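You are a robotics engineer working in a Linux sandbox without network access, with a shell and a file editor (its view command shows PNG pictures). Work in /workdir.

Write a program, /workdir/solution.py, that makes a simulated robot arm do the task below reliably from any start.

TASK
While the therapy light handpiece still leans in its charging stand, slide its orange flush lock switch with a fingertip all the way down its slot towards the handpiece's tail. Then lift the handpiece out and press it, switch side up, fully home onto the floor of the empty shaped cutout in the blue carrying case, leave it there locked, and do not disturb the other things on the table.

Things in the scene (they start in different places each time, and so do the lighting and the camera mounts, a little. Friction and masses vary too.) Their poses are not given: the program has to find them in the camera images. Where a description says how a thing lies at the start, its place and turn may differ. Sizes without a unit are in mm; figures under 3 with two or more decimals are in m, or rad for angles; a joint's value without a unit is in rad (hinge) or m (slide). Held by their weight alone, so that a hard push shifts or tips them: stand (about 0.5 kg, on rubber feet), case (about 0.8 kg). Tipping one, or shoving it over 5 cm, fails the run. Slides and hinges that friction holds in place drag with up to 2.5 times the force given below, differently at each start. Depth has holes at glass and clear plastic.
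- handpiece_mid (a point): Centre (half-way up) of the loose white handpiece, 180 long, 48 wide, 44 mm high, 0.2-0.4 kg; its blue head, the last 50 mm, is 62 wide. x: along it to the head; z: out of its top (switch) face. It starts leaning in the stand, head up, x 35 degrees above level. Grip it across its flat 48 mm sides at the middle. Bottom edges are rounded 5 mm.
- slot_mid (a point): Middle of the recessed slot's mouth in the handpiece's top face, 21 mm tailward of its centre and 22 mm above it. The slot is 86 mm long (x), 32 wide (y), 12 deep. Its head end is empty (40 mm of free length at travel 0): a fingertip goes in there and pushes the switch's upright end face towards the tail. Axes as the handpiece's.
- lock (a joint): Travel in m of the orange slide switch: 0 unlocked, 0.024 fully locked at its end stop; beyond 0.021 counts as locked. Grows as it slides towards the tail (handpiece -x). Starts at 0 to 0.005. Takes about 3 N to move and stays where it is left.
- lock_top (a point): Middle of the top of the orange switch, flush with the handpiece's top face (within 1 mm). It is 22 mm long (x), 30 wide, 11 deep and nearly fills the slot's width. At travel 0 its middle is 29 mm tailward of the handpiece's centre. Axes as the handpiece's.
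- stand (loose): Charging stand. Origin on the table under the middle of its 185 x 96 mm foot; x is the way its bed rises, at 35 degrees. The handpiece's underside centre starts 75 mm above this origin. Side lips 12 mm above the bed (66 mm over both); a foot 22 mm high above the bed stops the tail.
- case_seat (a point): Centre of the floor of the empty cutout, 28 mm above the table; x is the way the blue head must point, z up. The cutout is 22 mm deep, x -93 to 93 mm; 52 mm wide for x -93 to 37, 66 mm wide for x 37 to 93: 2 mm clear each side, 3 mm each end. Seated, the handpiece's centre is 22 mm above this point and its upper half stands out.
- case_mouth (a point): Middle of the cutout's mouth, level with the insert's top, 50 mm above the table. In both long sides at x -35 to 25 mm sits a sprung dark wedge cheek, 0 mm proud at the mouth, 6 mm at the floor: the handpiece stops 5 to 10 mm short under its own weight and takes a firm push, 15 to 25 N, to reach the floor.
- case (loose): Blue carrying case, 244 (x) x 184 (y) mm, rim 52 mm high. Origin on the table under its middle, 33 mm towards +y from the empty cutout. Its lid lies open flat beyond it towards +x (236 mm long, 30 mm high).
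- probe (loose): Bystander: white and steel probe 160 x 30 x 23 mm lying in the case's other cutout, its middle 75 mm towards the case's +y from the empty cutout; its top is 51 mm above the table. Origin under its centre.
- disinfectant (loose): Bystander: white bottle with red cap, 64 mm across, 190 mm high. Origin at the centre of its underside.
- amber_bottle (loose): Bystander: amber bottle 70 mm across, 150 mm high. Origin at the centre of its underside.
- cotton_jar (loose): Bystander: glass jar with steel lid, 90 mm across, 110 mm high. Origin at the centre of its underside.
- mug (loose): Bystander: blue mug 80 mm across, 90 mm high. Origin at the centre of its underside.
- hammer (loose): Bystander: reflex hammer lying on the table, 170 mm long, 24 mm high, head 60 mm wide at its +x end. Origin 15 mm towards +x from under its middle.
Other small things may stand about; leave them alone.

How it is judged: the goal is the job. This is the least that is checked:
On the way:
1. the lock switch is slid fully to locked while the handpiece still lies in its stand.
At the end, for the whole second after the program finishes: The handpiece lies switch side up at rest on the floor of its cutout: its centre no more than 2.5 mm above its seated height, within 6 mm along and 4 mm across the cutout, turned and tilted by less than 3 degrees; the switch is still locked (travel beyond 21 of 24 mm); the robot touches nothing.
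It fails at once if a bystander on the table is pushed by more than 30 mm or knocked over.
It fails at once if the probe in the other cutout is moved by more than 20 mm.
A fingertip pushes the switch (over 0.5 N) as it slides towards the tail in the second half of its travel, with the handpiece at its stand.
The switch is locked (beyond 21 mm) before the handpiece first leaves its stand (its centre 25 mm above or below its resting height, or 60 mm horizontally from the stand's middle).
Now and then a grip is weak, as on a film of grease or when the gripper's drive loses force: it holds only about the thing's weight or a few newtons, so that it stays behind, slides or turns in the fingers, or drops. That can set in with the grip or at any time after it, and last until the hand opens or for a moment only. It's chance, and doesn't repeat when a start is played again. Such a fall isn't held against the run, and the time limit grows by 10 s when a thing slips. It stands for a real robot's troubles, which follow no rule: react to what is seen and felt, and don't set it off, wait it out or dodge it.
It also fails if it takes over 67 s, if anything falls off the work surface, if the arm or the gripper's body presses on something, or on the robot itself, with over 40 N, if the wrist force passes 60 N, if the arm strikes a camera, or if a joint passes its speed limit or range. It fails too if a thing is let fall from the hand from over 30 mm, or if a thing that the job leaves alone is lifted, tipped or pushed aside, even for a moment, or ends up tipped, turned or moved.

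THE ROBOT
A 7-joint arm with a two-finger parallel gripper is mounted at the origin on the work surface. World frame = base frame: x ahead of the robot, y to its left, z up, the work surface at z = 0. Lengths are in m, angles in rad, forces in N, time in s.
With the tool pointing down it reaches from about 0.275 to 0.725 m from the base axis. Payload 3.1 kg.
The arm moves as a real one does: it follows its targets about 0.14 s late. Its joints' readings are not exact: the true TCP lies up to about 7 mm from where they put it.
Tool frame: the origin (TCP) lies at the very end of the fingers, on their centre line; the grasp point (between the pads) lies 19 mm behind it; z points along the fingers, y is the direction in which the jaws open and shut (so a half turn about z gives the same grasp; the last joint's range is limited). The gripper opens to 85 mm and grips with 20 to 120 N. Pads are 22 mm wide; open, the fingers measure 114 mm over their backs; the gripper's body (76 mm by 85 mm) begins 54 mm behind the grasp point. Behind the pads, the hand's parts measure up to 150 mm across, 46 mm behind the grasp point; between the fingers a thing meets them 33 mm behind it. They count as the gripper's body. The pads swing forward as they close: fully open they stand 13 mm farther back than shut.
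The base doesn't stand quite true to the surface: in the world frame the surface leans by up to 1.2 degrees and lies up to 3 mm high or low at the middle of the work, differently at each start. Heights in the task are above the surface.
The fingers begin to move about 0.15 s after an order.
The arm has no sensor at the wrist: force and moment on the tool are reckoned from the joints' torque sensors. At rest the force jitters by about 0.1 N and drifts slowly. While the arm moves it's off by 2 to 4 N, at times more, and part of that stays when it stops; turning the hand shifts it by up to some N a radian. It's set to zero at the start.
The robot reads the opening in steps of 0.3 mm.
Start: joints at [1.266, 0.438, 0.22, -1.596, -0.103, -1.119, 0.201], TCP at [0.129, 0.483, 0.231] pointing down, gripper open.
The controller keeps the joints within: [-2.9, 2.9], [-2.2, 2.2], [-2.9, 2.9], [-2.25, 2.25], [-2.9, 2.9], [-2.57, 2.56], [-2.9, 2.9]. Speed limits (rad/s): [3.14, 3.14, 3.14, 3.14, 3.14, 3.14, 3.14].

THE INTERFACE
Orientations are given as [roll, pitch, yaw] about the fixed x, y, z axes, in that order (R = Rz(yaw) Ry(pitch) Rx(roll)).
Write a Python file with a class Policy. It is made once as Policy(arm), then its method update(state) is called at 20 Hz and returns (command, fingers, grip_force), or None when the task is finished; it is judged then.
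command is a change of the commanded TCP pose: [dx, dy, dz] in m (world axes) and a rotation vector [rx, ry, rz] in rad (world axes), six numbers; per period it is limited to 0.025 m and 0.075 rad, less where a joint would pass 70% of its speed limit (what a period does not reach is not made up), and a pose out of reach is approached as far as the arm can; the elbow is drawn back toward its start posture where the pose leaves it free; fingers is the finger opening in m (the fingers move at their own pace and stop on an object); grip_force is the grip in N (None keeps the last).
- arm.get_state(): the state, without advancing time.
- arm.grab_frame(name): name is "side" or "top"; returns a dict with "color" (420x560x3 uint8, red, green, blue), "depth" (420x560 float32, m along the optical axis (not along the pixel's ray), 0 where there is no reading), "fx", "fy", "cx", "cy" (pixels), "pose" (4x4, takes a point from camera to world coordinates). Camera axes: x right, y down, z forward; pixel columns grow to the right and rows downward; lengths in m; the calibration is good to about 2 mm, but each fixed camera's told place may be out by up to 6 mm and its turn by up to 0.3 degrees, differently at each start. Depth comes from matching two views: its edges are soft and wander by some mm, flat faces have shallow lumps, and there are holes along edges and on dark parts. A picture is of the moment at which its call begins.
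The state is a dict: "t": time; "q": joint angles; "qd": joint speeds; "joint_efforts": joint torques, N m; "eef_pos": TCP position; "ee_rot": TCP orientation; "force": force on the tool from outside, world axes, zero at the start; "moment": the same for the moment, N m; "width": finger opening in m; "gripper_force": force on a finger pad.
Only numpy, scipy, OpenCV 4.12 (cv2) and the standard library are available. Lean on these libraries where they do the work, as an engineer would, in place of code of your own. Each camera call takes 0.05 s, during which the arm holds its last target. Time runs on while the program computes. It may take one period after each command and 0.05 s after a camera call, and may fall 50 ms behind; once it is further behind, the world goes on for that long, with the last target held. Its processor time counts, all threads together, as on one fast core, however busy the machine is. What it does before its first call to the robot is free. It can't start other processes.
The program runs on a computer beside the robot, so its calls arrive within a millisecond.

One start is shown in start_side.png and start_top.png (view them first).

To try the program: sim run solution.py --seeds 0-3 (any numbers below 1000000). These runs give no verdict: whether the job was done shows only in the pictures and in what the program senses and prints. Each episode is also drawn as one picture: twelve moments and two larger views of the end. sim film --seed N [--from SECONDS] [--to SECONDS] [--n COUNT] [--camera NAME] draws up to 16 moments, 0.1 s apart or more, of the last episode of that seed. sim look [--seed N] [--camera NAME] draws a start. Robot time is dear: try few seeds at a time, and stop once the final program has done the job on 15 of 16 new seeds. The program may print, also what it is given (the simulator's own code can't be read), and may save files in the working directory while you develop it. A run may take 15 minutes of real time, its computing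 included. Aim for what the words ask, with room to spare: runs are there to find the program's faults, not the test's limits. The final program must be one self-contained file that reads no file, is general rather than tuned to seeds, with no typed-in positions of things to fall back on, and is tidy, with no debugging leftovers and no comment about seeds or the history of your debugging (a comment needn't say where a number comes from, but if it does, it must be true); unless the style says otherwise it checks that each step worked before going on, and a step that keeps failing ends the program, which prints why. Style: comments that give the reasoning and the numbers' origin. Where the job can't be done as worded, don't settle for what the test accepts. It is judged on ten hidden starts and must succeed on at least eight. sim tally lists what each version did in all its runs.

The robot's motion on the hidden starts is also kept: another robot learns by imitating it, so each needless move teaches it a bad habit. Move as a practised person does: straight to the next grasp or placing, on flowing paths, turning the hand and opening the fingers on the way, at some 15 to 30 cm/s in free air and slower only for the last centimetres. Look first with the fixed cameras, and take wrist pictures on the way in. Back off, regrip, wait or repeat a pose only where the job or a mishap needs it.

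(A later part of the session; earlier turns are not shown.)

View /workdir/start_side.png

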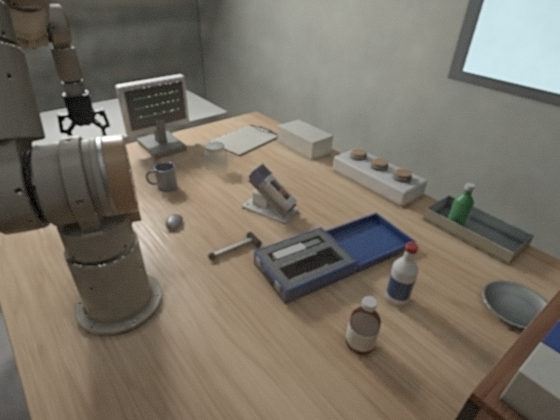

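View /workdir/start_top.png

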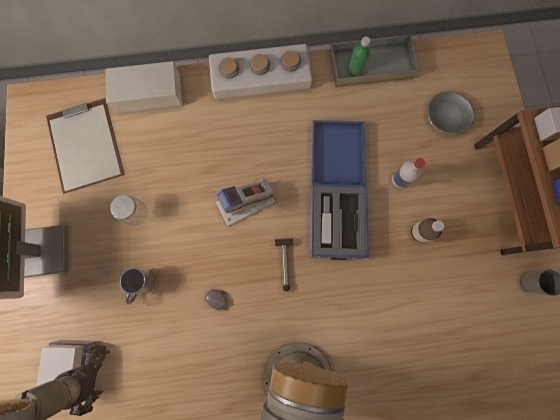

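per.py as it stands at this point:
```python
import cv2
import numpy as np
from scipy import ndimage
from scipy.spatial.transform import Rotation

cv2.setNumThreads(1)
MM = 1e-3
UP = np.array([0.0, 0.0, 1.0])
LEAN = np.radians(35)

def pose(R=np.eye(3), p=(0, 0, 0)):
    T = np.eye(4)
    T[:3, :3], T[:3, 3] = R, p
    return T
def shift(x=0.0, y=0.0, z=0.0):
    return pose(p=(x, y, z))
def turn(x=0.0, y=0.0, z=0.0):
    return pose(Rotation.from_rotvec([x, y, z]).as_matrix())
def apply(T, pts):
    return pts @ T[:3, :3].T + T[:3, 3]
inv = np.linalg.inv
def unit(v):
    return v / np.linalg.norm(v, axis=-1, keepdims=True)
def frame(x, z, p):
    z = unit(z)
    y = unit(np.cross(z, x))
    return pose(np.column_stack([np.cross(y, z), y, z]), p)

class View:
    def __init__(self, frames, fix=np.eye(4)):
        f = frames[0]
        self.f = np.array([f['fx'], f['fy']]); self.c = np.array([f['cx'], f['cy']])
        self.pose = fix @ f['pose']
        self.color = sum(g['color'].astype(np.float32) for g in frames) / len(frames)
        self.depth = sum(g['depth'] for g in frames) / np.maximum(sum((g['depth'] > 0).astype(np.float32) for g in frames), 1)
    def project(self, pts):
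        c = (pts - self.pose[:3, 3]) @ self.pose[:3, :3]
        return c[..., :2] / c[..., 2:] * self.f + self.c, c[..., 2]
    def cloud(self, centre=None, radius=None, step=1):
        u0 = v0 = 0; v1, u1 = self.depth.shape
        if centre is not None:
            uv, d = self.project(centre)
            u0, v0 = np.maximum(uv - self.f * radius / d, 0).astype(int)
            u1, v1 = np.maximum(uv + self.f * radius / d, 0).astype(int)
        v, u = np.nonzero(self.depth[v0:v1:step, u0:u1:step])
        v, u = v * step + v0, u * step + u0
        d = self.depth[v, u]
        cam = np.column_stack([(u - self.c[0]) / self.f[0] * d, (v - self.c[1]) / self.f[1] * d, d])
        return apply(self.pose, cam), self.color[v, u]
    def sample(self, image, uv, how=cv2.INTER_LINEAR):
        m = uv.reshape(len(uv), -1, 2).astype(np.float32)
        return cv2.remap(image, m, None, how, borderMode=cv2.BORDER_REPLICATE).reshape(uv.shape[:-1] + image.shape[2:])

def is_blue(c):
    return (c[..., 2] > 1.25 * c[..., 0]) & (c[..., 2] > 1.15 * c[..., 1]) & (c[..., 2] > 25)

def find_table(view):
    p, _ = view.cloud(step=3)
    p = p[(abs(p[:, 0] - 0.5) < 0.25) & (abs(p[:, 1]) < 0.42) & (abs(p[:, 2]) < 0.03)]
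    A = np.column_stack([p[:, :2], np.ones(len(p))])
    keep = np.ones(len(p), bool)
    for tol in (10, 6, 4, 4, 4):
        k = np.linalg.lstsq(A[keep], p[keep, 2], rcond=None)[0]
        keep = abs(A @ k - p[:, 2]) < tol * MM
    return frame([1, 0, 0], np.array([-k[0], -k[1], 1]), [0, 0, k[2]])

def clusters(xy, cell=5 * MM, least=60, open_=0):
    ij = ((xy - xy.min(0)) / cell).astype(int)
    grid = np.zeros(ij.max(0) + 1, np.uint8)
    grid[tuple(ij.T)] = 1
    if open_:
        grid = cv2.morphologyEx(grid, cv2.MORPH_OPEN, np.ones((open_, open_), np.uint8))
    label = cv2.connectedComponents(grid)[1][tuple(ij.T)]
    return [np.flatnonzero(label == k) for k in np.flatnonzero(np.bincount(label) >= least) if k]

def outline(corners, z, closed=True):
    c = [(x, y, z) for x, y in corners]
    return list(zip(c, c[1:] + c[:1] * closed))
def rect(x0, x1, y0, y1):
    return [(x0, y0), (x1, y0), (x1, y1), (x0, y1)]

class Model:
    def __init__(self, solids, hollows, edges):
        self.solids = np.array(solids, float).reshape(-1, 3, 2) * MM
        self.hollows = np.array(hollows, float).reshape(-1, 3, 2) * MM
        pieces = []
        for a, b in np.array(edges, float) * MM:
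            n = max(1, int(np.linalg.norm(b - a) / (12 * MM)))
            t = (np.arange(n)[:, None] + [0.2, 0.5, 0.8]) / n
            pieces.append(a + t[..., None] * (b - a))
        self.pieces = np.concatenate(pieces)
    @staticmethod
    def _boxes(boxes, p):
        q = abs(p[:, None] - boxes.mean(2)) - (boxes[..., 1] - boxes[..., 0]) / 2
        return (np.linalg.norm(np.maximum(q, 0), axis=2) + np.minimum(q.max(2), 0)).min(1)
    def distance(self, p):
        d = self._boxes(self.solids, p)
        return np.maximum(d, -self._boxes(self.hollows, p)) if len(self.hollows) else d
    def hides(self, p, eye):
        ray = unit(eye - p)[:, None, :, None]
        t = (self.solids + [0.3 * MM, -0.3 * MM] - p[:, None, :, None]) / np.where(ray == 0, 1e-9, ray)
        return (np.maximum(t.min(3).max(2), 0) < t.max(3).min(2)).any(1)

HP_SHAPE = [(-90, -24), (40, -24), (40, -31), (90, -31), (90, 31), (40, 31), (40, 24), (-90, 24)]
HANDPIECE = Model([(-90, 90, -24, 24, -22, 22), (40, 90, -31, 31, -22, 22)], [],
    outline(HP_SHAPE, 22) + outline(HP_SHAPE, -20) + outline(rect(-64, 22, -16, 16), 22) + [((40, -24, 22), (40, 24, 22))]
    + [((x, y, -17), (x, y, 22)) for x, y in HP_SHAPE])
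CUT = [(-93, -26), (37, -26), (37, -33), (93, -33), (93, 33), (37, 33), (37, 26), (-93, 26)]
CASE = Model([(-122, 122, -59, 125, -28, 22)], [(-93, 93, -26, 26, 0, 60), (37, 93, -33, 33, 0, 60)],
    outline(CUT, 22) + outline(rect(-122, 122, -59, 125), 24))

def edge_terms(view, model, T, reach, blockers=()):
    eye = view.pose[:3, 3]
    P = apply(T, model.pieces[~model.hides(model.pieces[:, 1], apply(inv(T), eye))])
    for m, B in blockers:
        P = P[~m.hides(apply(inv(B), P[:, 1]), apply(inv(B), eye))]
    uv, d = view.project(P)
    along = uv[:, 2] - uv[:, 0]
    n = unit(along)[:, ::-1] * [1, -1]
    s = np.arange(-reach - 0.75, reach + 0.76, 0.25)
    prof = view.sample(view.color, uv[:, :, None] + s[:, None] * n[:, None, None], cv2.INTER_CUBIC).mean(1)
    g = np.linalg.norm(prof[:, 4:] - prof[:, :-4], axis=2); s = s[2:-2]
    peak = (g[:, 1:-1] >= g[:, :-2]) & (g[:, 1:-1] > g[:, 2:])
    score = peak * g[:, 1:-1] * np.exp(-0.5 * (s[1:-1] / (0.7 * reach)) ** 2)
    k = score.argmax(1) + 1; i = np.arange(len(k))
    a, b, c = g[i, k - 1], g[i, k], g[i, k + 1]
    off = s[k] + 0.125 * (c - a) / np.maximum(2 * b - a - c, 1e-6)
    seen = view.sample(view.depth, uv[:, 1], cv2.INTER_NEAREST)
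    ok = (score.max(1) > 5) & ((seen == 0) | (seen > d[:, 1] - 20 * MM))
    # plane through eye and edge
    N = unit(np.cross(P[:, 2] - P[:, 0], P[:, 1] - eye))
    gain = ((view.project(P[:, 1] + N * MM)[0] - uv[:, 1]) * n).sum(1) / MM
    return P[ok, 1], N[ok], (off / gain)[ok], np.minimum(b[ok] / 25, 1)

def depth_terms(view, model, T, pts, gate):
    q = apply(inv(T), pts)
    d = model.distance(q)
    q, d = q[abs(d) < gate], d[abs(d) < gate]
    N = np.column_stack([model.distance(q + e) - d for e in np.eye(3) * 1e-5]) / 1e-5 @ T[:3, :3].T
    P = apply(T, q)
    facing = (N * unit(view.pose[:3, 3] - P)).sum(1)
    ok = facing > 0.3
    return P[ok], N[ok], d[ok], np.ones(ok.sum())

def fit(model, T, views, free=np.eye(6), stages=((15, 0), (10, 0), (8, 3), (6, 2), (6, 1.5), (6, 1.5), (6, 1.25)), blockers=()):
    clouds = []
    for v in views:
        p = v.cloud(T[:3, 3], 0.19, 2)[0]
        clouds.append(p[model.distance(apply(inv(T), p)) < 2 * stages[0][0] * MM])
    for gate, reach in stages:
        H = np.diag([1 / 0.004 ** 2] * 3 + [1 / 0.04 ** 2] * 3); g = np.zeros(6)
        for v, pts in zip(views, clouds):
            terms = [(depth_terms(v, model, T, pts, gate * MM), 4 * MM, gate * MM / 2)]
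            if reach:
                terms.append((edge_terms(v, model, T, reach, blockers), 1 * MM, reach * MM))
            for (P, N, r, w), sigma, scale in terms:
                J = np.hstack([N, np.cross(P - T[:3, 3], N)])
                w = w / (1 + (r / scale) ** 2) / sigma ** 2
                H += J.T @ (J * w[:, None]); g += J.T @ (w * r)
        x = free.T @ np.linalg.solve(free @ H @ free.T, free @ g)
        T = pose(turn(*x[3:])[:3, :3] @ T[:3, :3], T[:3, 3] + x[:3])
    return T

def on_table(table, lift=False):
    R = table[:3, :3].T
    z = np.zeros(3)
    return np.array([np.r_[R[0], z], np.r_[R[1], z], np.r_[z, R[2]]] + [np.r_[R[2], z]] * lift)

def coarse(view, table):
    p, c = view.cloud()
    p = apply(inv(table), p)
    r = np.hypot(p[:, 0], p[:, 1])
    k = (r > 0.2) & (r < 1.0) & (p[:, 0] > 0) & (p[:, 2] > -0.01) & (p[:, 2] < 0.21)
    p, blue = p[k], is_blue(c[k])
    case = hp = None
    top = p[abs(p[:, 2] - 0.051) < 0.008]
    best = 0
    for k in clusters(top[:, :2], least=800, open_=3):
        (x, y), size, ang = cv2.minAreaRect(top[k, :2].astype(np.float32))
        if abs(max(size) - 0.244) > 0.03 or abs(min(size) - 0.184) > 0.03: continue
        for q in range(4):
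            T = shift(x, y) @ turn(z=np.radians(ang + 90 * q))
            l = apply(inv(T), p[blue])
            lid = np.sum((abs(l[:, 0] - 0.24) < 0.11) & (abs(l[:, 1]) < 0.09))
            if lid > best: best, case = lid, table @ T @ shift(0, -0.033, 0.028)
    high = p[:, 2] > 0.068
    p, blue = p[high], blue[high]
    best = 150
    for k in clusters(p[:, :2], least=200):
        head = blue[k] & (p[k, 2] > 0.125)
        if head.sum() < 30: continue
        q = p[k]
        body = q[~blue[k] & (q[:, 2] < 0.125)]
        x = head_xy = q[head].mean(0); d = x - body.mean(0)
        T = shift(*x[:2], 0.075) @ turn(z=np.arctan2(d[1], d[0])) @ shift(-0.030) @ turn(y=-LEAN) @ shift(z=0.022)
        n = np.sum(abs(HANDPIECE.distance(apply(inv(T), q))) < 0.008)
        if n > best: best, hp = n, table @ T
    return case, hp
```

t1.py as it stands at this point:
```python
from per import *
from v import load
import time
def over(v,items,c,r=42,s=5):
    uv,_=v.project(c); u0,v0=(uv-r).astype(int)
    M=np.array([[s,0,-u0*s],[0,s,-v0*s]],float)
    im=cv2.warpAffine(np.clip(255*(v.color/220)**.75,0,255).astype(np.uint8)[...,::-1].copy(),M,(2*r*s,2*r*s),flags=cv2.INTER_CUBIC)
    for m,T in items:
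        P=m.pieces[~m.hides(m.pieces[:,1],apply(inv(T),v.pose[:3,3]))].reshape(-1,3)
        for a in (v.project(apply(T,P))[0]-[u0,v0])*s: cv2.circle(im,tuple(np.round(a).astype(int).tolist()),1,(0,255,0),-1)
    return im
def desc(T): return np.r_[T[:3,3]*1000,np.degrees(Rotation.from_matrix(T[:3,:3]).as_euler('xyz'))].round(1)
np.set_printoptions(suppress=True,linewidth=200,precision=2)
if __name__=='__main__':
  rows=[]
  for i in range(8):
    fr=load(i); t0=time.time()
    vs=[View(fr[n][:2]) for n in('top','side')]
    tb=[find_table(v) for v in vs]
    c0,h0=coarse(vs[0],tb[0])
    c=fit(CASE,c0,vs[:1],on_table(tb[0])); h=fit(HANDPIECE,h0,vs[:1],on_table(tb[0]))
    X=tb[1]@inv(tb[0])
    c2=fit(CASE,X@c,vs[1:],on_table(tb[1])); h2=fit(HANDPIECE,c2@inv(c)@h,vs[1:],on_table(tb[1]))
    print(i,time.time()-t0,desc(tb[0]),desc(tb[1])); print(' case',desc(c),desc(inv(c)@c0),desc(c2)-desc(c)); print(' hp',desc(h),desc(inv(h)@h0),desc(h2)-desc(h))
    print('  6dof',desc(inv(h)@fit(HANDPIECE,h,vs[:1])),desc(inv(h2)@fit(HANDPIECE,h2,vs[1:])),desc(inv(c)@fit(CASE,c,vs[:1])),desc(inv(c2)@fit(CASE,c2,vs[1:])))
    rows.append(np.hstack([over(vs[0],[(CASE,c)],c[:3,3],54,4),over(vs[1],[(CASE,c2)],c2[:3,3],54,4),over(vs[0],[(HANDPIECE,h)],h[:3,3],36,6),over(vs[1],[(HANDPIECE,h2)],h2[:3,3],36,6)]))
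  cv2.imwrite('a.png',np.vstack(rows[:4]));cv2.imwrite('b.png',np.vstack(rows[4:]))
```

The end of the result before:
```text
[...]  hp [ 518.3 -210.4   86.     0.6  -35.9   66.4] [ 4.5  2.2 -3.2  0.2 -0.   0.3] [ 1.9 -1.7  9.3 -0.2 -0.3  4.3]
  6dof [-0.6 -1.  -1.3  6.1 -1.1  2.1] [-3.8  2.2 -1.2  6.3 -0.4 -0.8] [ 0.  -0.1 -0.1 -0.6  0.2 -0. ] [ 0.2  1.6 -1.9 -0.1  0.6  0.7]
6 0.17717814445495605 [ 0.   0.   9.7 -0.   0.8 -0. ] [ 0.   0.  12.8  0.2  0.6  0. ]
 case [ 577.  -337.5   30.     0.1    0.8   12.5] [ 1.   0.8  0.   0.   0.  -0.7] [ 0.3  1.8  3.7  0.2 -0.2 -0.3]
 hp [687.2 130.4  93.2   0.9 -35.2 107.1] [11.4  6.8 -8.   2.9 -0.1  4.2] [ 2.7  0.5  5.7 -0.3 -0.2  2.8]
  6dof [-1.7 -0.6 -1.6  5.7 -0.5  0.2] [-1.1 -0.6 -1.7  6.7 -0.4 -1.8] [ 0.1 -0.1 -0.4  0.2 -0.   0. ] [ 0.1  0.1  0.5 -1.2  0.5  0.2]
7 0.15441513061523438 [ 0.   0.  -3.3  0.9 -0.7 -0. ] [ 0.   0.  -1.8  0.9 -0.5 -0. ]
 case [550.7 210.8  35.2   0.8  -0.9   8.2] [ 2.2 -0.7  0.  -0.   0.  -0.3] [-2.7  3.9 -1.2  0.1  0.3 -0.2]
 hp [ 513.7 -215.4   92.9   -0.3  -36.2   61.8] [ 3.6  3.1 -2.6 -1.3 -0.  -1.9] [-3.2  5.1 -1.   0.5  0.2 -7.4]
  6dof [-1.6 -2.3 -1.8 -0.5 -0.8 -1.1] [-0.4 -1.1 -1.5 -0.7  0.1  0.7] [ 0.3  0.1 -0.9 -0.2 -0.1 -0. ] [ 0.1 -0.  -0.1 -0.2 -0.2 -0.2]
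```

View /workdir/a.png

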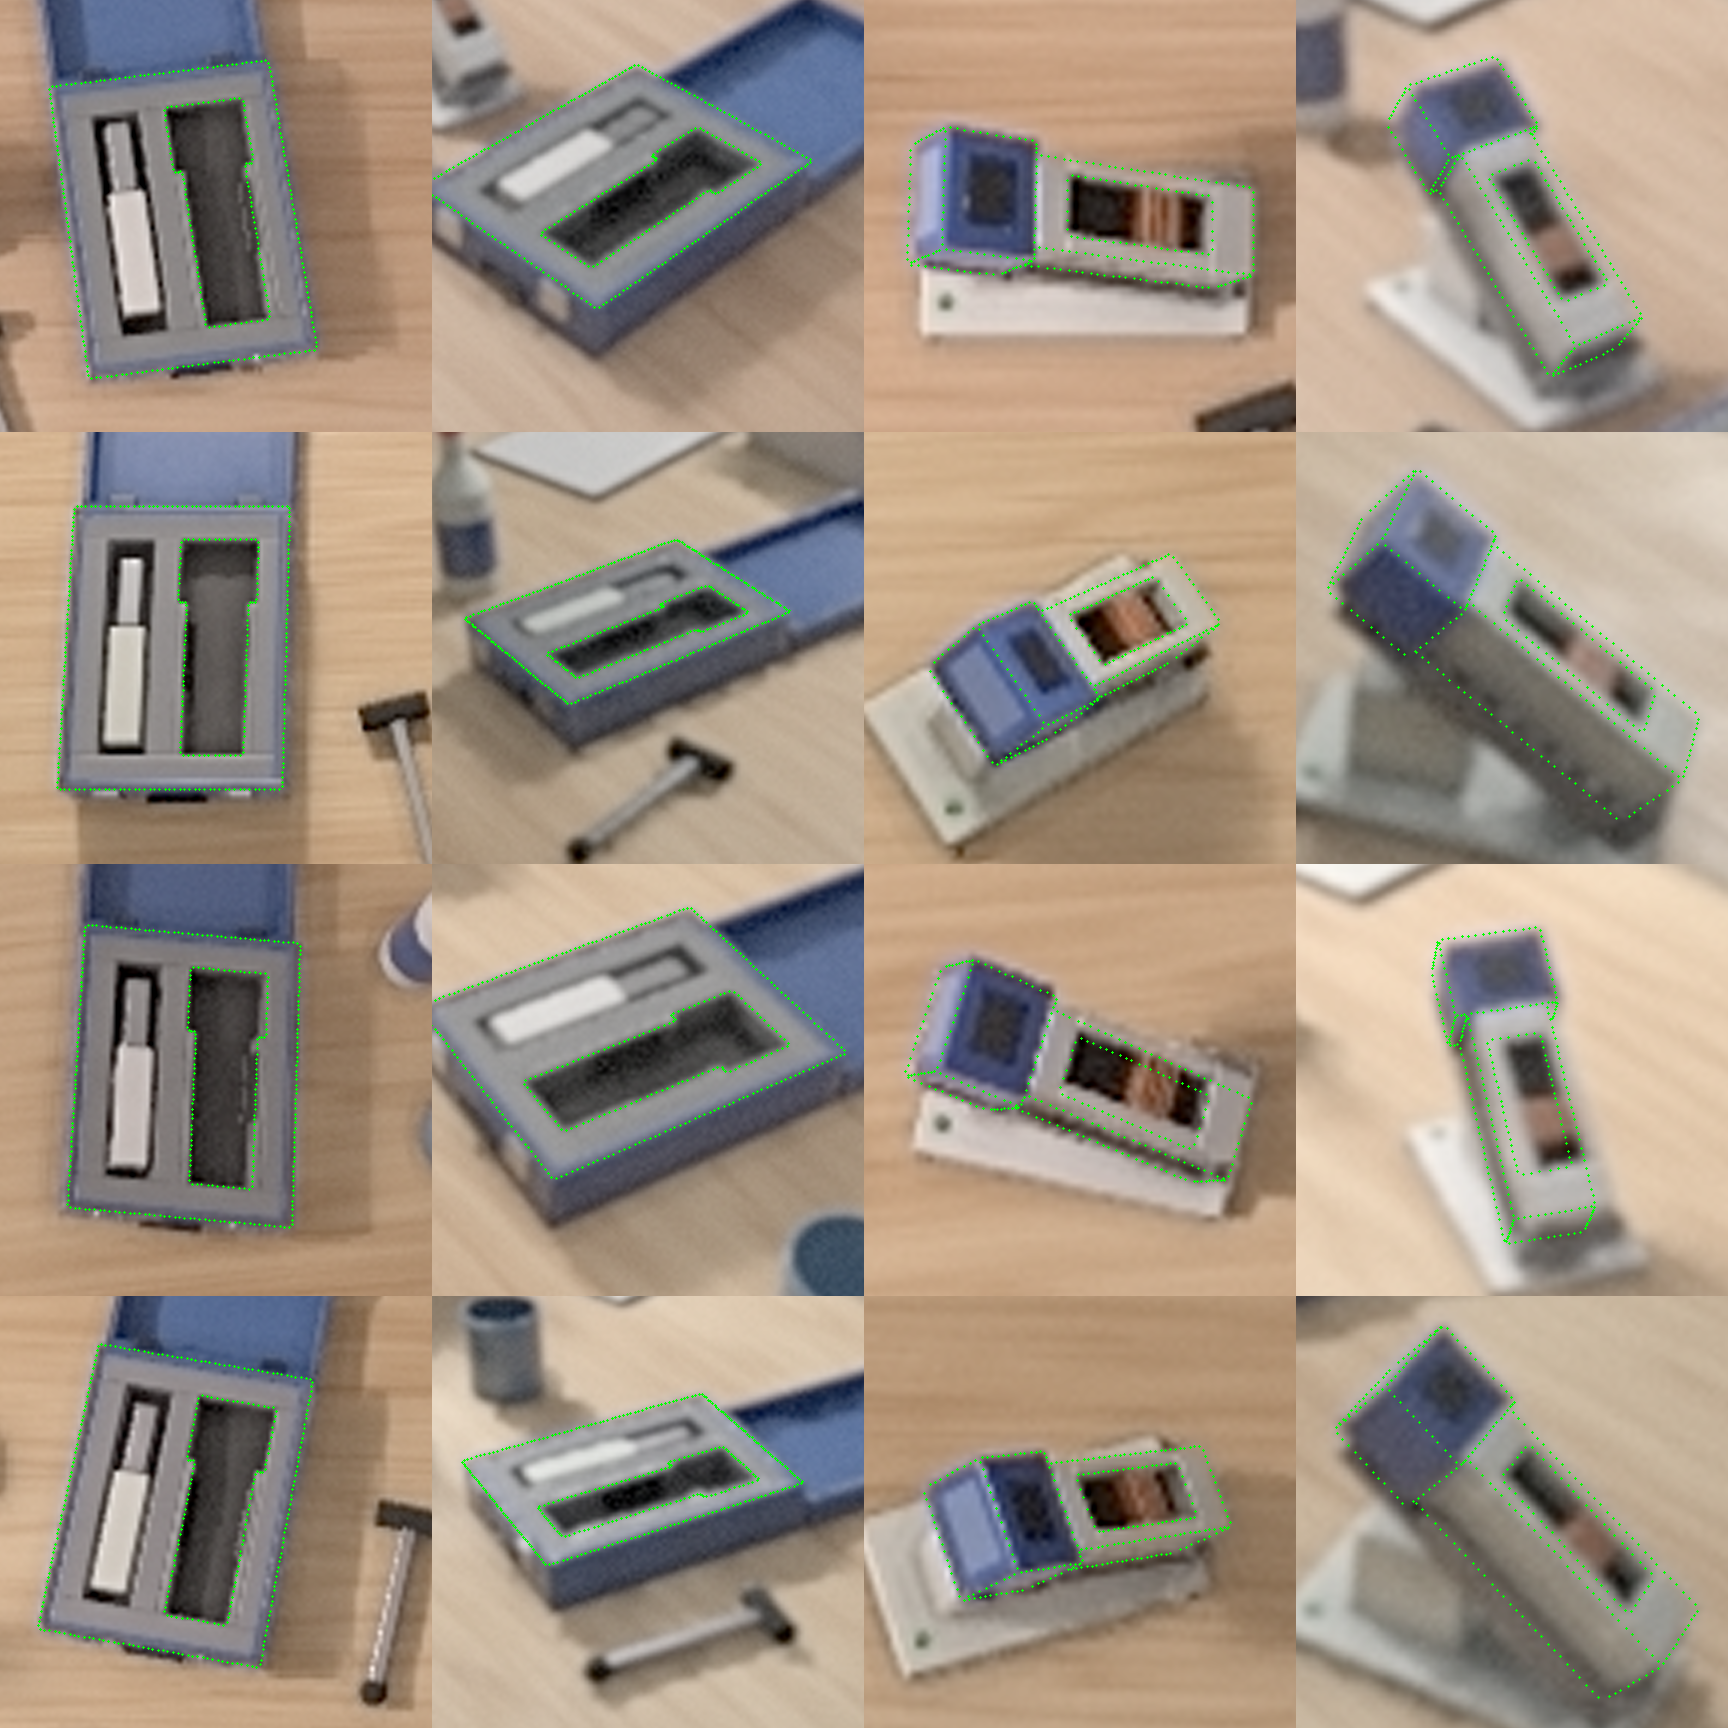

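```bash
cd /workdir; sim look --seed 0 --camera foo; sim look --seed 0; ls pics
```

```text
picture: /workdir/pics/look_2.png
look_2.png
refused: cameras: side, top
```

View /workdir/pics/look_2.png

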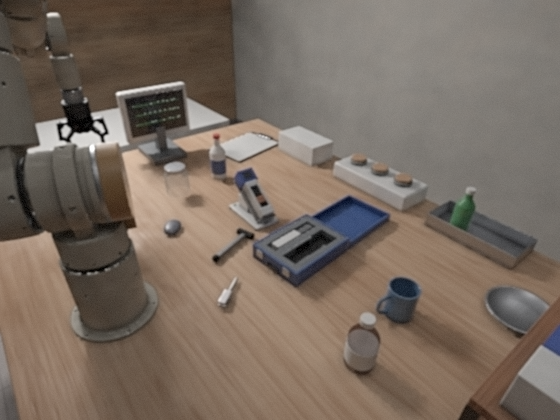

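```bash
cd /workdir; python3 - <<'E'
s=open('per.py').read()
a=s.index('def outline'); b=s.index('    @staticmethod')
s=s[:a]+'''DARK, BLUE, ANY = (0, -0.7, -1.0), (-1.0, 0, 1.0), (0, 0, 0)
def rect(x0, x1, y0, y1):
    return [(x0, y0), (x1, y0), (x1, y1), (x0, y1)]

def marking(corners, z, tint):
    c = np.array([(x, y, z) for x, y in corners], float)
    sides = zip(c, np.roll(c, -1, 0)) if len(c) > 2 else [c]
    return [(a, b, unit(np.cross(UP, b - a)), UP, -UP, tint) for a, b in sides]

def contour(box, tint):
    box = np.reshape(box, (3, 2)).astype(float)
    mid, half, edges = box.mean(1), np.diag(np.ptp(box, axis=1) / 2), []
    for i in range(3):
        for u in (half[i - 1], -half[i - 1]):
            for v in (half[i - 2], -half[i - 2]):
                edges.append((mid + u + v - half[i], mid + u + v + half[i], -unit(u + v), u, v, tint))
    return edges

class Model:
    def __init__(self, solids, hollows, edges):
        self.solids = np.array(solids, float).reshape(-1, 3, 2) * MM
        self.hollows = np.array(hollows, float).reshape(-1, 3, 2) * MM
        pieces, traits = [], []
        for a, b, *rest in edges:
            n = max(1, int(np.linalg.norm(b - a) / 10))
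            t = (np.arange(n)[:, None] + [0.25, 0.5, 0.75]) / n
            pieces.append((a + t[..., None] * (b - a)) * MM)
            traits += [rest] * n
        self.pieces = np.concatenate(pieces)
        self.inward, self.face1, self.face2, self.tint = np.array(traits, float).transpose(1, 0, 2)
    def visible(self, eye):
        mid = self.pieces[:, 1]
        rim = (self.face1 * (eye - mid)).sum(1) * (self.face2 * (eye - mid)).sum(1) < 0
        return rim & ~self.hides(mid, eye)
'''+s[b:]
a=s.index('HP_SHAPE ='); b=s.index('    peak = ')
s=s[:a]+'''BODY, HEAD = (-90, 90, -24, 24, -22, 22), (40, 90, -31, 31, -22, 22)
HANDPIECE = Model([BODY, HEAD], [(-64,-40,-16,16,10,60),(-18,22,-16,16,10,60)],
    marking(rect(-64, 22, -16, 16), 22, DARK) + marking([(40, 24), (40, -24)], 22, BLUE)
    + [e for e in contour(HEAD, BLUE) + contour((-90, 40, -24, 24, -22, 22), ANY) if max(e[0][2], e[1][2]) > 0 and not e[0][0]==e[1][0]==40])
CUT = [(-93, -26), (37, -26), (37, -33), (93, -33), (93, 33), (37, 33), (37, 26), (-93, 26)]
CASE = Model([(-122, 122, -59, 125, -28, 22)], [(-93, 93, -26, 26, 0, 60), (37, 93, -33, 33, 0, 60)],
    marking(CUT, 22, DARK) + marking(rect(-122, 122, -59, 125), 24, ANY))

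def edge_terms(view, model, T, reach, blockers=()):
    eye = view.pose[:3, 3]
    use = model.visible(apply(inv(T), eye)) & (model.tint.any(1) | (reach < 2))
    P = apply(T, model.pieces)
    for m, B in blockers:
        use &= ~m.hides(apply(inv(B), P[:, 1]), apply(inv(B), eye))
    P, tint = P[use], model.tint[use]
    uv, d = view.project(P)
    n = unit(uv[:, 2] - uv[:, 0])[:, ::-1] * [1, -1]
    inward = view.project(P[:, 1] + model.inward[use] @ T[:3, :3].T * MM)[0] - uv[:, 1]
    n *= np.copysign(1, (n * inward).sum(1))[:, None]
    s = np.arange(-reach - 0.75, reach + 0.76, 0.25)
    prof = view.sample(view.color, uv[:, :, None] + s[:, None] * n[:, None, None], cv2.INTER_CUBIC).mean(1)
    g = prof[:, 4:] - prof[:, :-4]; s = s[2:-2]
    g = np.where(tint.any(1)[:, None], (g * tint[:, None]).sum(2), np.linalg.norm(g, axis=2))
'''+s[b:]
s=s.replace("((15, 0), (10, 0), (8, 3), (6, 2), (6, 1.5), (6, 1.5), (6, 1.25))","((15, 0), (10, 4), (8, 3), (6, 2), (6, 2), (6, 1.25), (6, 1.25))")
open('per.py','w').write(s)
s=open('t1.py').read()
s=s.replace("~m.hides(m.pieces[:,1],apply(inv(T),v.pose[:3,3]))","m.visible(apply(inv(T),v.pose[:3,3]))")
open('t1.py','w').write(s)
E
python3 t1.py
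```

View /workdir/b.png

```text
0 0.14558076858520508 [0.  0.  6.8 0.7 0.  0. ] [0.  0.  3.4 0.9 0.3 0. ]
 case [ 542.8 -158.5   32.5    0.7   -0.     5.7] [ 2.7 -1.3  0.   0.   0.  -0.2] [-5.3 -3.5 -6.4  0.2  0.2  0. ]
 hp [548.  132.4 101.3   0.1 -35.7  88.8] [ 1.4  2.9 -1.  -0.4 -0.  -0.6] [-5.9 -1.9 -5.7  0.3 -0.2  0.3]
  6dof [-0.1  0.1 -1.   1.4 -0.7 -0. ] [-1.   1.1 -1.4  5.  -0.4 -1. ] [-0.  -0.2  0.1 -0.4  0.1 -0. ] [-0.1 -0.  -0.  -0.7  0.6  0.3]
1 0.1287212371826172 [ 0.   0.  11.3  0.2  1.1  0. ] [ 0.   0.   3.5 -0.1  1.1 -0. ]
 case [568.1 204.   29.4   0.2   1.1  -2.3] [-0.2 -0.5  0.   0.   0.  -0.1] [ 7.1 -9.8 -9.  -0.3  0.   0.3]
 hp [ 576.2 -254.5   92.5    1.   -35.7  118.3] [ 6.3  2.4 -4.4  0.5 -0.   0.8] [  7.8 -12.2  -6.7   0.2   0.2  -0.1]
  6dof [-1.  -0.1 -0.4  0.2 -0.7 -0. ] [-0.1  0.9 -0.6  6.6 -0.2 -1.2] [ 0.1 -0.1 -0.2 -0.6  0.1 -0. ] [ 0.2  0.1  0.1 -0.4  0.4  0.1]
2 0.12542390823364258 [ 0.   0.  -5.4  0.8 -0.4 -0. ] [ 0.   0.  -4.7  0.9 -0.6 -0. ]
 case [ 513.2 -301.    21.7    0.9   -0.2  -11.2] [ 0.3  1.3 -0.   0.   0.  -1.2] [-1.   7.   2.   0.1 -0.2  0. ]
 hp [595.8 123.1  93.2  -0.1 -35.9  71.8] [ 0.8  4.6 -0.6 -1.5 -0.  -2.1] [-2.5  6.4  3.1 -0.2 -0.1 -0.2]
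  6dof [ 0.3  0.5  0.1  1.3 -0.6  0.2] [-0.8  0.  -0.8  2.5  0.7 -0.4] [-0.  -0.1 -0.  -0.1  0.2 -0. ] [ 0.3  0.3 -0.2 -0.8  0.2  0.1]
3 0.12737107276916504 [ 0.   0.  -7.8  0.1 -1.1 -0. ] [  0.    0.  -19.    0.1  -1.2  -0. ]
 case [498.  127.4  30.3   0.3  -1.1  -8.7] [ 2.4  0.3  0.   0.   0.  -0.1] [  3.5   6.  -11.   -0.1   0.    0.2]
 hp [ 578.4 -260.8   96.    -1.4  -34.8  108.7] [ 8.4  3.9 -5.9  0.4 -0.   0.5] [  3.4   4.1 -10.5   0.    0.1  -0.4]
  6dof [-0.6  0.2 -0.3  1.3 -0.8 -0. ] [ 0.7  0.7  0.5  5.5  0.1 -0.8] [ 0.1  0.  -0.7 -0.2  0.2  0. ] [ 0.  -0.1  0.2 -1.1  0.1  0.3]
4 0.13266205787658691 [ 0.   0.   2.  -0.2  0.7 -0. ] [ 0.   0.   5.5 -0.1  0.8 -0. ]
 case [ 506.1 -121.5   24.    -0.3    0.7   -8.3] [ 2.4 -1.5  0.   0.   0.   0.3] [1.4 2.6 2.9 0.1 0.  0.2]
 hp [597.2 147.4  87.    0.6 -34.5  56.8] [-0.3  2.3  0.2 -1.1 -0.  -1.6] [ 0.8  4.6  3.5  0.1  0.  -0.2]
  6dof [-0.1  0.6 -0.3  2.9 -0.6 -0.2] [-0.1 -0.2 -0.2 -0.6  1.4  0.1] [ 0.1  0.1 -0.5  0.3 -0.3  0. ] [ 0.2 -0.2 -0.  -0.8  0.2  0.1]
5 0.12641000747680664 [ 0.   0.  -2.4  1.   0.1  0. ] [ 0.   0.   6.   1.3 -0.1 -0. ]
 case [530.8 138.6  27.2   1.    0.3 -11.8] [ 1.4 -0.3  0.   0.   0.   0.2] [-5.2 -6.4 10.7  0.3 -0.1  0. ]
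 hp [ 522.1 -211.5   86.     0.5  -35.9   70. ] [ 4.4  5.8 -3.1 -1.8 -0.  -2.5] [-2.7 -1.8  9.2 -0.1 -0.3  0.9]
  6dof [-0.2  0.  -0.3  0.7 -0.4  0.1] [-1.   0.8 -0.8  4.6 -0.1 -0.8] [ 0.1 -0.1 -0.1 -0.5  0.3  0. ] [-0.1  1.  -1.8 -0.2  0.8  0.6]
6 0.13360190391540527 [ 0.   0.   9.7 -0.   0.8 -0. ] [ 0.   0.  12.8  0.2  0.6  0. ]
 case [ 577.  -337.3   30.     0.1    0.8   12.5] [ 1.   0.7  0.   0.   0.  -0.7] [ 0.3  2.   3.7  0.2 -0.2 -0.3]
 hp [688.9 130.8  93.2   0.9 -35.2 108.1] [11.7  8.3 -8.2  2.3 -0.1  3.3] [ 2.1 -0.3  5.7 -0.3 -0.2  0.5]
  6dof [-0.8  1.  -0.7  4.5  0.1 -1.1] [-0.1 -0.1 -1.8  5.1 -0.6 -0.6] [ 0.1 -0.1 -0.4  0.1 -0.1  0. ] [ 0.4 -0.2  0.5 -1.1  0.5  0.2]
7 0.12926459312438965 [ 0.   0.  -3.3  0.9 -0.7 -0. ] [ 0.   0.  -1.8  0.9 -0.5 -0. ]
 case [550.8 210.8  35.2   0.8  -0.9   8.2] [ 2.1 -0.6 -0.   0.   0.  -0.3] [-2.3  3.9 -1.2  0.1  0.3 -0.3]
 hp [ 515.3 -215.9   92.9   -0.2  -36.2   59.8] [ 3.3  4.9 -2.3 -0.2 -0.  -0.3] [-2.3  5.3 -1.   0.3  0.2 -0.5]
  6dof [-1.  -0.2 -1.   1.3 -0.5 -0.2] [-0.1  0.5 -0.2  1.9  0.5 -0.3] [ 0.3  0.1 -0.9 -0.1 -0.1 -0. ] [ 0.2 -0.  -0.1 -0.9  0.1 -0.2]
```

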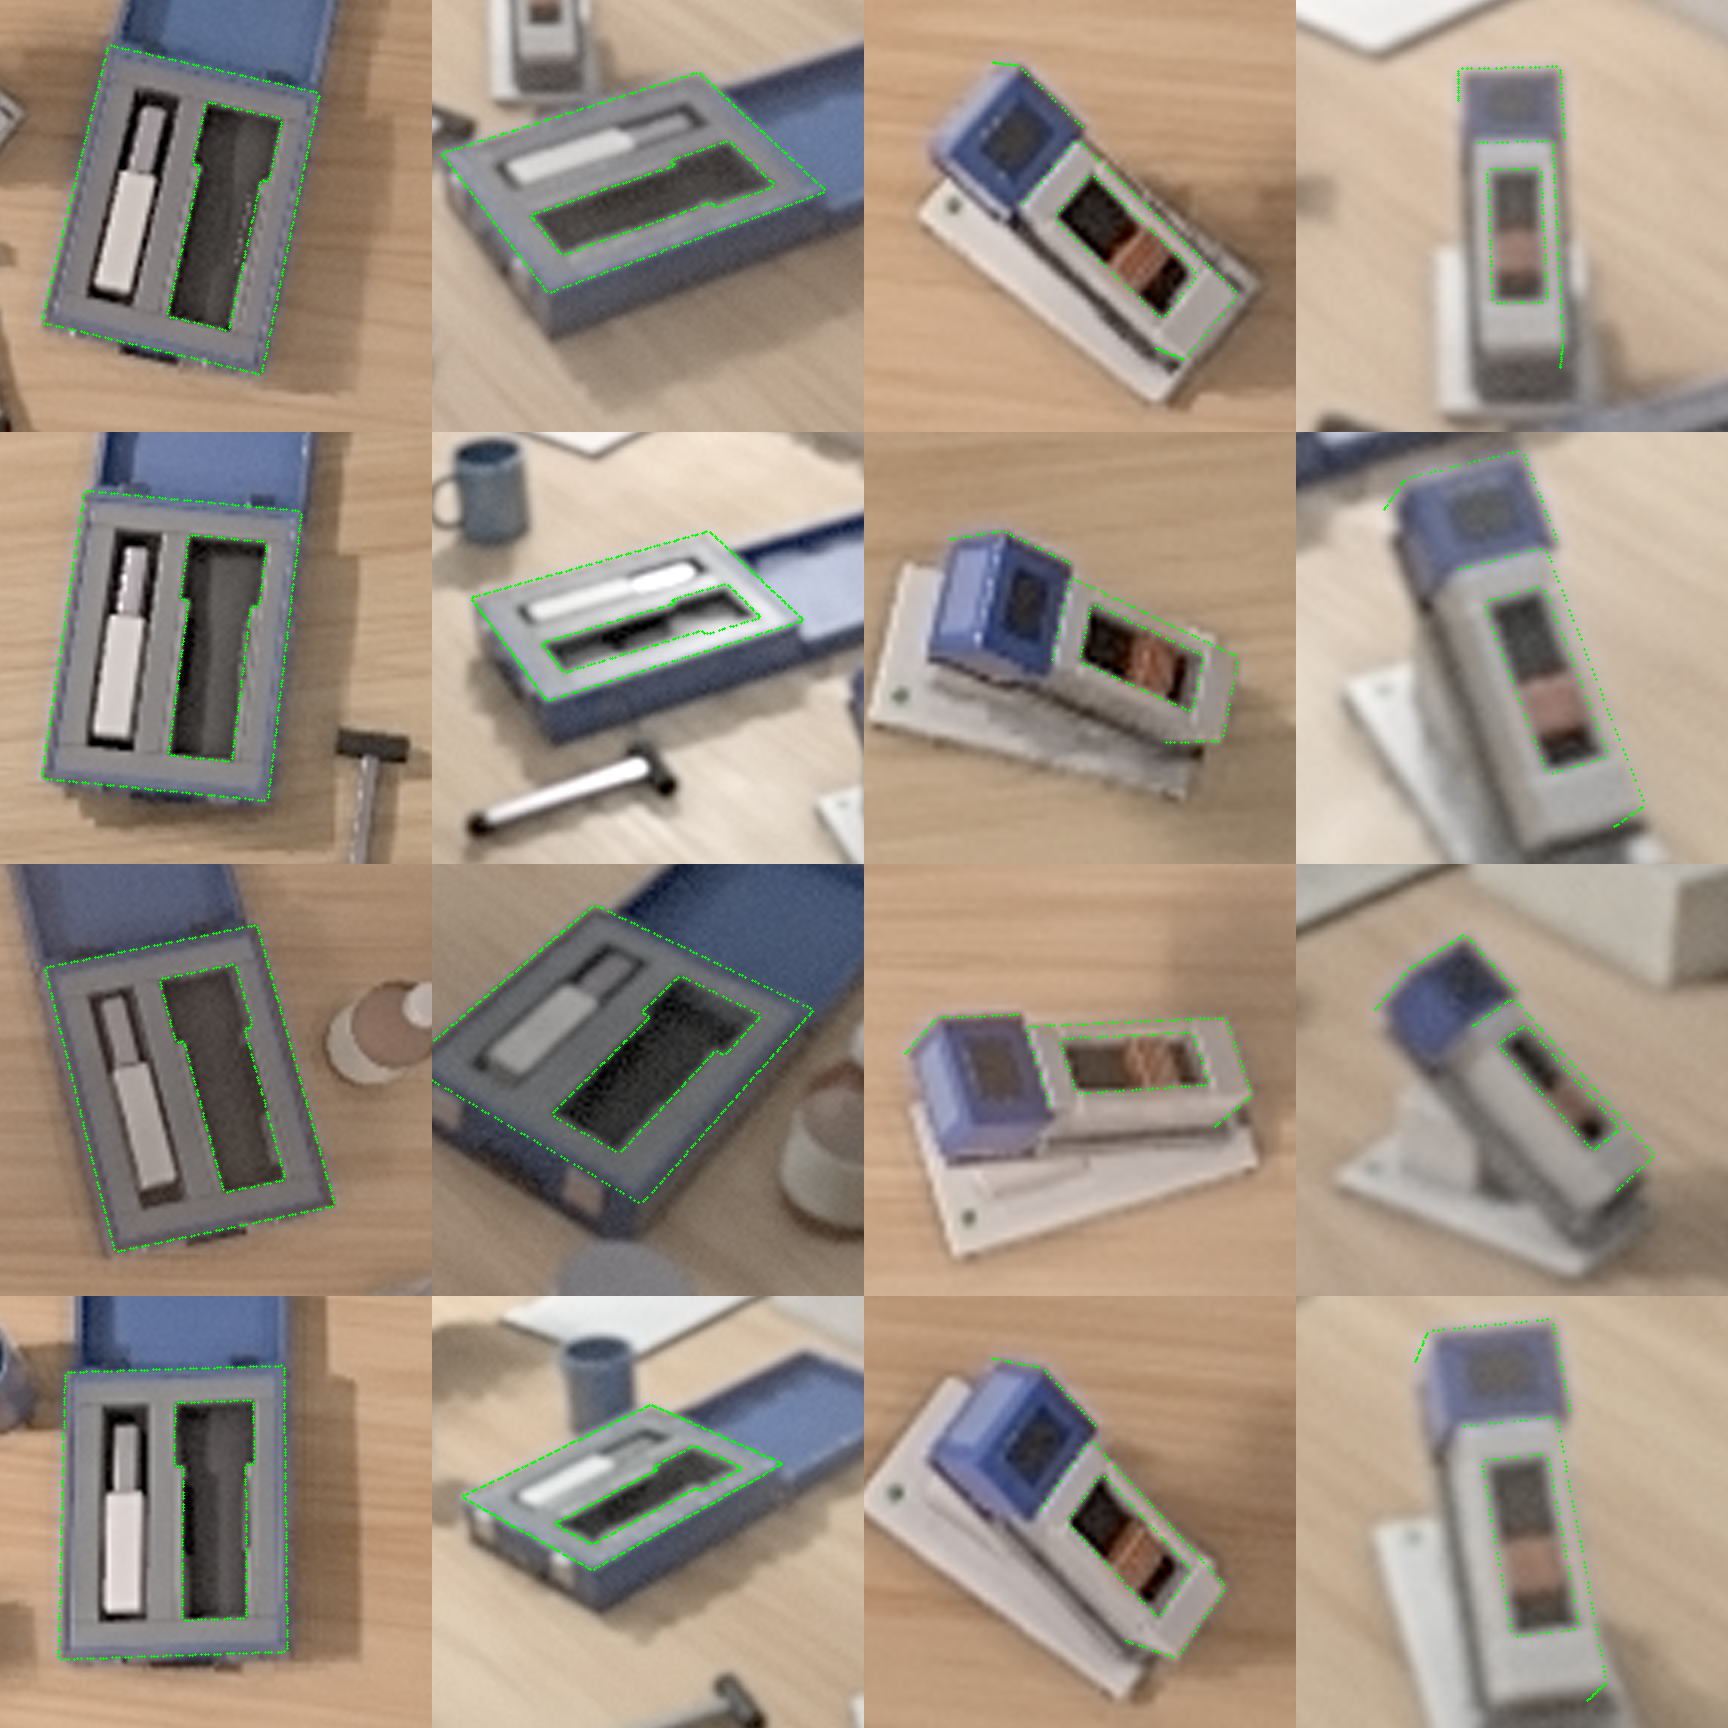

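```bash
cd /workdir; python3 - <<'E'
s=open('per.py').read()
s=s.replace("def contour(box","""def recess(mouth, floor, top, bottom):
    return ([(a, b, n, UP, n, t) for a, b, n, _, _, t in marking(mouth, top, DARK)]
            + [(a, b, n, UP, -n, t) for side in floor for a, b, n, _, _, t in marking(side, bottom, DARK)])

def contour(box""")
s=s.replace("marking(rect(-64, 22, -16, 16), 22, DARK) +","recess(rect(-64, 22, -16, 16), [[(-18,-16),(22,-16)],[(22,-12),(22,12)],[(22,16),(-18,16)]], 22, 10.5) +")
s=s.replace("rim & ~self.hides(mid, eye)","rim & ~self.hides(mid + 28 * MM * unit(eye - mid), eye)")
open('per.py','w').write(s)
E
python3 t1.py | grep -v '^[0-9]'
cat > t2.py <<'E'
from t1 import *
ims=[]
for i in range(8):
    v=View(load(i)['top']); tb=find_table(v); c0,h0=coarse(v,tb); h=fit(HANDPIECE,h0,[v],on_table(tb))
    y,x=np.mgrid[-40:40:.25,-100:100:.25]
    ims.append(v.sample(v.color,v.project(apply(h,np.stack([x,y,x*0+22],-1)*MM))[0],cv2.INTER_CUBIC))
im=np.clip(np.mean(ims,0)*1.4,0,255).astype(np.uint8)[...,::-1].copy()
im=cv2.resize(im,None,fx=2,fy=2); im[::80,::4]=(0,255,0); im[::4,::80]=(0,255,0)
cv2.imwrite('a.png',im)
E
python3 t2.py
cat > hov_tail.py <<'E'

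import pickle,time
class Policy:
    def __init__(s, arm):
        s.arm=arm; s.g=s.run(); s.log=[]; s.pics=[]
    def update(s, st):
        s.st=st; s.tcp=pose(Rotation.from_euler('xyz',st['ee_rot']).as_matrix(),st['eef_pos'])
        if not s.log: s.cmd=s.tcp.copy(); s.w=0.085
        s.log.append((st,s.cmd))
        T=next(s.g,None)
        if T is None:
            fn='/workdir/data/hov_%d_%d.pkl'%tuple(np.round(s.h[:2,3]*100)); print(fn)
            pickle.dump((s.log,s.pics),open(fn,'wb')); return None
        d=np.r_[T[:3,3]-s.cmd[:3,3],Rotation.from_matrix(T[:3,:3]@s.cmd[:3,:3].T).as_rotvec()]; s.cmd=T
        return d,s.w,40
    def move(s,G,dur,arc=0):
        A=s.cmd; r=Rotation.from_matrix(G[:3,:3]@A[:3,:3].T).as_rotvec()
        for u in np.linspace(0,1,int(dur*20))[1:]:
            u=u*u*(3-2*u)
            yield pose(turn(*(r*u))[:3,:3]@A[:3,:3],A[:3,3]*(1-u)+G[:3,3]*u+UP*arc*4*u*(1-u))
        for _ in range(14): yield G
    def snap(s):
        s.pics.append(({n:[s.arm.grab_frame(n) for _ in range(2)] for n in('top','side')},s.arm.get_state()))
    def run(s):
        s.snap(); v=View(s.pics[0][0]['top']); tb=find_table(v); c0,h0=coarse(v,tb); s.h=h=fit(HANDPIECE,h0,[v],on_table(tb))
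        yield s.cmd
        s.w=0
        yield from s.move(h@shift(0.002,0,0.052)@turn(np.pi),3,0.09); s.snap()
        s.w=0.048
        yield from s.move(c0@shift(0,0,0.06)@turn(np.pi),2.5,0.1); s.snap()
E
cat per.py hov_tail.py > hov.py; sim run hov.py --seeds 0-3;  sim run hov.py --seeds 6-7
```

View /workdir/a.png

```text
 case [ 542.8 -158.5   32.5    0.7   -0.     5.7] [ 2.7 -1.3  0.   0.   0.  -0.2] [-5.3 -3.5 -6.4  0.2  0.2  0. ]
 hp [548.7 132.2 101.3   0.1 -35.7  88.9] [ 1.6  3.6 -1.1 -0.4 -0.  -0.6] [-5.2 -1.2 -5.7  0.3 -0.2 -0.3]
  6dof [-0.3 -0.4 -0.9 -0.7 -0.6  0.1] [-0.3  0.4  0.2  0.4  1.  -0. ] [-0.  -0.2  0.1 -0.4  0.1 -0. ] [-0.1 -0.  -0.  -0.7  0.6  0.3]
 case [568.1 204.   29.4   0.2   1.1  -2.3] [-0.2 -0.5  0.   0.   0.  -0.1] [ 7.1 -9.8 -9.  -0.3  0.   0.3]
 hp [ 576.7 -254.7   92.5    1.   -35.7  118.4] [ 6.7  2.7 -4.7  0.5 -0.   0.7] [  7.9 -12.4  -6.7   0.2   0.2  -0.1]
  6dof [-0.6 -0.8 -0.4 -1.8 -0.5  0.4] [ 0.1  1.  -0.5  5.  -0.2 -1.1] [ 0.1 -0.1 -0.2 -0.6  0.1 -0. ] [ 0.2  0.1  0.1 -0.4  0.4  0.1]
 case [ 513.2 -301.    21.7    0.9   -0.2  -11.2] [ 0.3  1.3 -0.   0.   0.  -1.2] [-1.   7.   2.   0.1 -0.2  0. ]
 hp [596.1 122.6  93.2  -0.1 -35.9  71.9] [ 1.1  5.1 -0.8 -1.5 -0.  -2.2] [-1.1  8.4  3.1 -0.2 -0.1  0.4]
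  6dof [ 0.3 -0.2  0.1 -0.6 -0.2  0. ] [-0.6  0.4  0.1  3.   1.5 -0.9] [-0.  -0.1 -0.  -0.1  0.2 -0. ] [ 0.3  0.3 -0.2 -0.8  0.2  0.1]
 case [498.  127.4  30.3   0.3  -1.1  -8.7] [ 2.4  0.3  0.   0.   0.  -0.1] [  3.5   6.  -11.   -0.1   0.    0.2]
 hp [ 578.7 -261.1   96.    -1.4  -34.8  108.8] [ 8.7  4.2 -6.1  0.3 -0.   0.5] [  3.7   3.6 -10.4   0.    0.1  -0.2]
  6dof [-0.4 -0.  -0.5  0.3 -0.7  0. ] [ 0.6  0.7  0.   5.   0.3 -0.8] [ 0.1  0.  -0.7 -0.2  0.2  0. ] [ 0.  -0.1  0.2 -1.1  0.1  0.3]
 case [ 506.1 -121.5   24.    -0.3    0.7   -8.3] [ 2.4 -1.5  0.   0.   0.   0.3] [1.4 2.6 2.9 0.1 0.  0.2]
 hp [597.3 146.8  87.    0.6 -34.5  56.8] [ 0.1  2.7 -0.  -1.1 -0.  -1.6] [1.6 5.9 3.5 0.1 0.  0.2]
  6dof [-0.3  0.2 -0.3  1.  -0.2 -0. ] [-0.7  0.6  1.   1.6  1.3 -0.2] [ 0.1  0.1 -0.5  0.3 -0.3  0. ] [ 0.2 -0.2 -0.  -0.8  0.2  0.1]
 case [530.8 138.6  27.2   1.    0.3 -11.8] [ 1.4 -0.3  0.   0.   0.   0.2] [-5.2 -6.4 10.7  0.3 -0.1  0. ]
 hp [ 522.4 -212.    86.     0.5  -35.9   70.1] [ 4.8  6.3 -3.3 -1.9 -0.  -2.7] [-1.9 -1.3  9.2 -0.1 -0.3  0.8]
  6dof [-0.2 -0.4 -0.3 -0.5 -0.1  0.2] [ 0.   0.4 -0.2  2.3  0.2 -0.9] [ 0.1 -0.1 -0.1 -0.5  0.3  0. ] [-0.1  1.  -1.8 -0.2  0.8  0.6]
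 case [ 577.  -337.3   30.     0.1    0.8   12.5] [ 1.   0.7  0.   0.   0.  -0.7] [ 0.3  2.   3.7  0.2 -0.2 -0.3]
 hp [689.4 130.8  93.2   0.9 -35.2 108.2] [11.8  8.7 -8.3  2.3 -0.1  3.3] [ 2.5  0.3  5.7 -0.3 -0.2  0.3]
  6dof [-0.7  0.3 -0.6  2.6  0.2 -0.4] [ 0.2 -0.2 -0.4  1.3  0.1 -0.5] [ 0.1 -0.1 -0.4  0.1 -0.1  0. ] [ 0.4 -0.2  0.5 -1.1  0.5  0.2]
 case [550.8 210.8  35.2   0.8  -0.9   8.2] [ 2.1 -0.6 -0.   0.   0.  -0.3] [-2.3  3.9 -1.2  0.1  0.3 -0.3]
 hp [ 515.4 -216.2   92.9   -0.2  -36.2   60. ] [ 3.5  5.2 -2.4 -0.3 -0.  -0.4] [-1.   5.6 -1.   0.3  0.2 -0.4]
  6dof [-0.9 -0.2 -0.9  0.3 -0.3  0.2] [ 0.2  0.3  0.2  1.   0.6 -0.2] [ 0.3  0.1 -0.9 -0.1 -0.1 -0. ] [ 0.2 -0.  -0.1 -0.9  0.1 -0.2]
seed 0: ran (8.83 s, 0.08 s of it while the program computed)
  peaks (forces smoothed over 0.04 s; joint_speed as a share of its limit): {'wrist_N': 0.98, 'joint_speed': 0.46}
  printed:
    /workdir/data/hov_55_13.pkl
seed 1: ran (8.81 s, 0.06 s of it while the program computed)
  peaks (forces smoothed over 0.04 s; joint_speed as a share of its limit): {'wrist_N': 2.1, 'joint_speed': 0.7}
  printed:
    /workdir/data/hov_58_-25.pkl
seed 2: ran (8.8 s, 0.05 s of it while the program computed)
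  peaks (forces smoothed over 0.04 s; joint_speed as a share of its limit): {'wrist_N': 1.15, 'joint_speed': 0.43}
  printed:
    /workdir/data/hov_60_12.pkl
seed 3: ran (8.8 s, 0.05 s of it while the program computed)
  peaks (forces smoothed over 0.04 s; joint_speed as a share of its limit): {'wrist_N': 1.91, 'joint_speed': 0.69}
  printed:
    /workdir/data/hov_58_-26.pkl
seed 0 drawn, picture: /workdir/pics/film_12_0.png
seed 1 drawn, picture: /workdir/pics/film_12_1.png
seed 2 drawn, picture: /workdir/pics/film_12_2.png
seed 3 drawn, picture: /workdir/pics/film_12_3.png
4 run
seed 6: ran (8.75 s)
  peaks (forces smoothed over 0.04 s; joint_speed as a share of its limit): {'wrist_N': 1.4, 'joint_speed': 0.68}
  printed:
    /workdir/data/hov_69_13.pkl
seed 7: ran (8.75 s)
  peaks (forces smoothed over 0.04 s; joint_speed as a share of its limit): {'wrist_N': 1.45, 'joint_speed': 0.7}
  printed:
    /workdir/data/hov_52_-22.pkl
seed 6 drawn, picture: /workdir/pics/film_14_6.png
seed 7 drawn, picture: /workdir/pics/film_14_7.png
2 run
```

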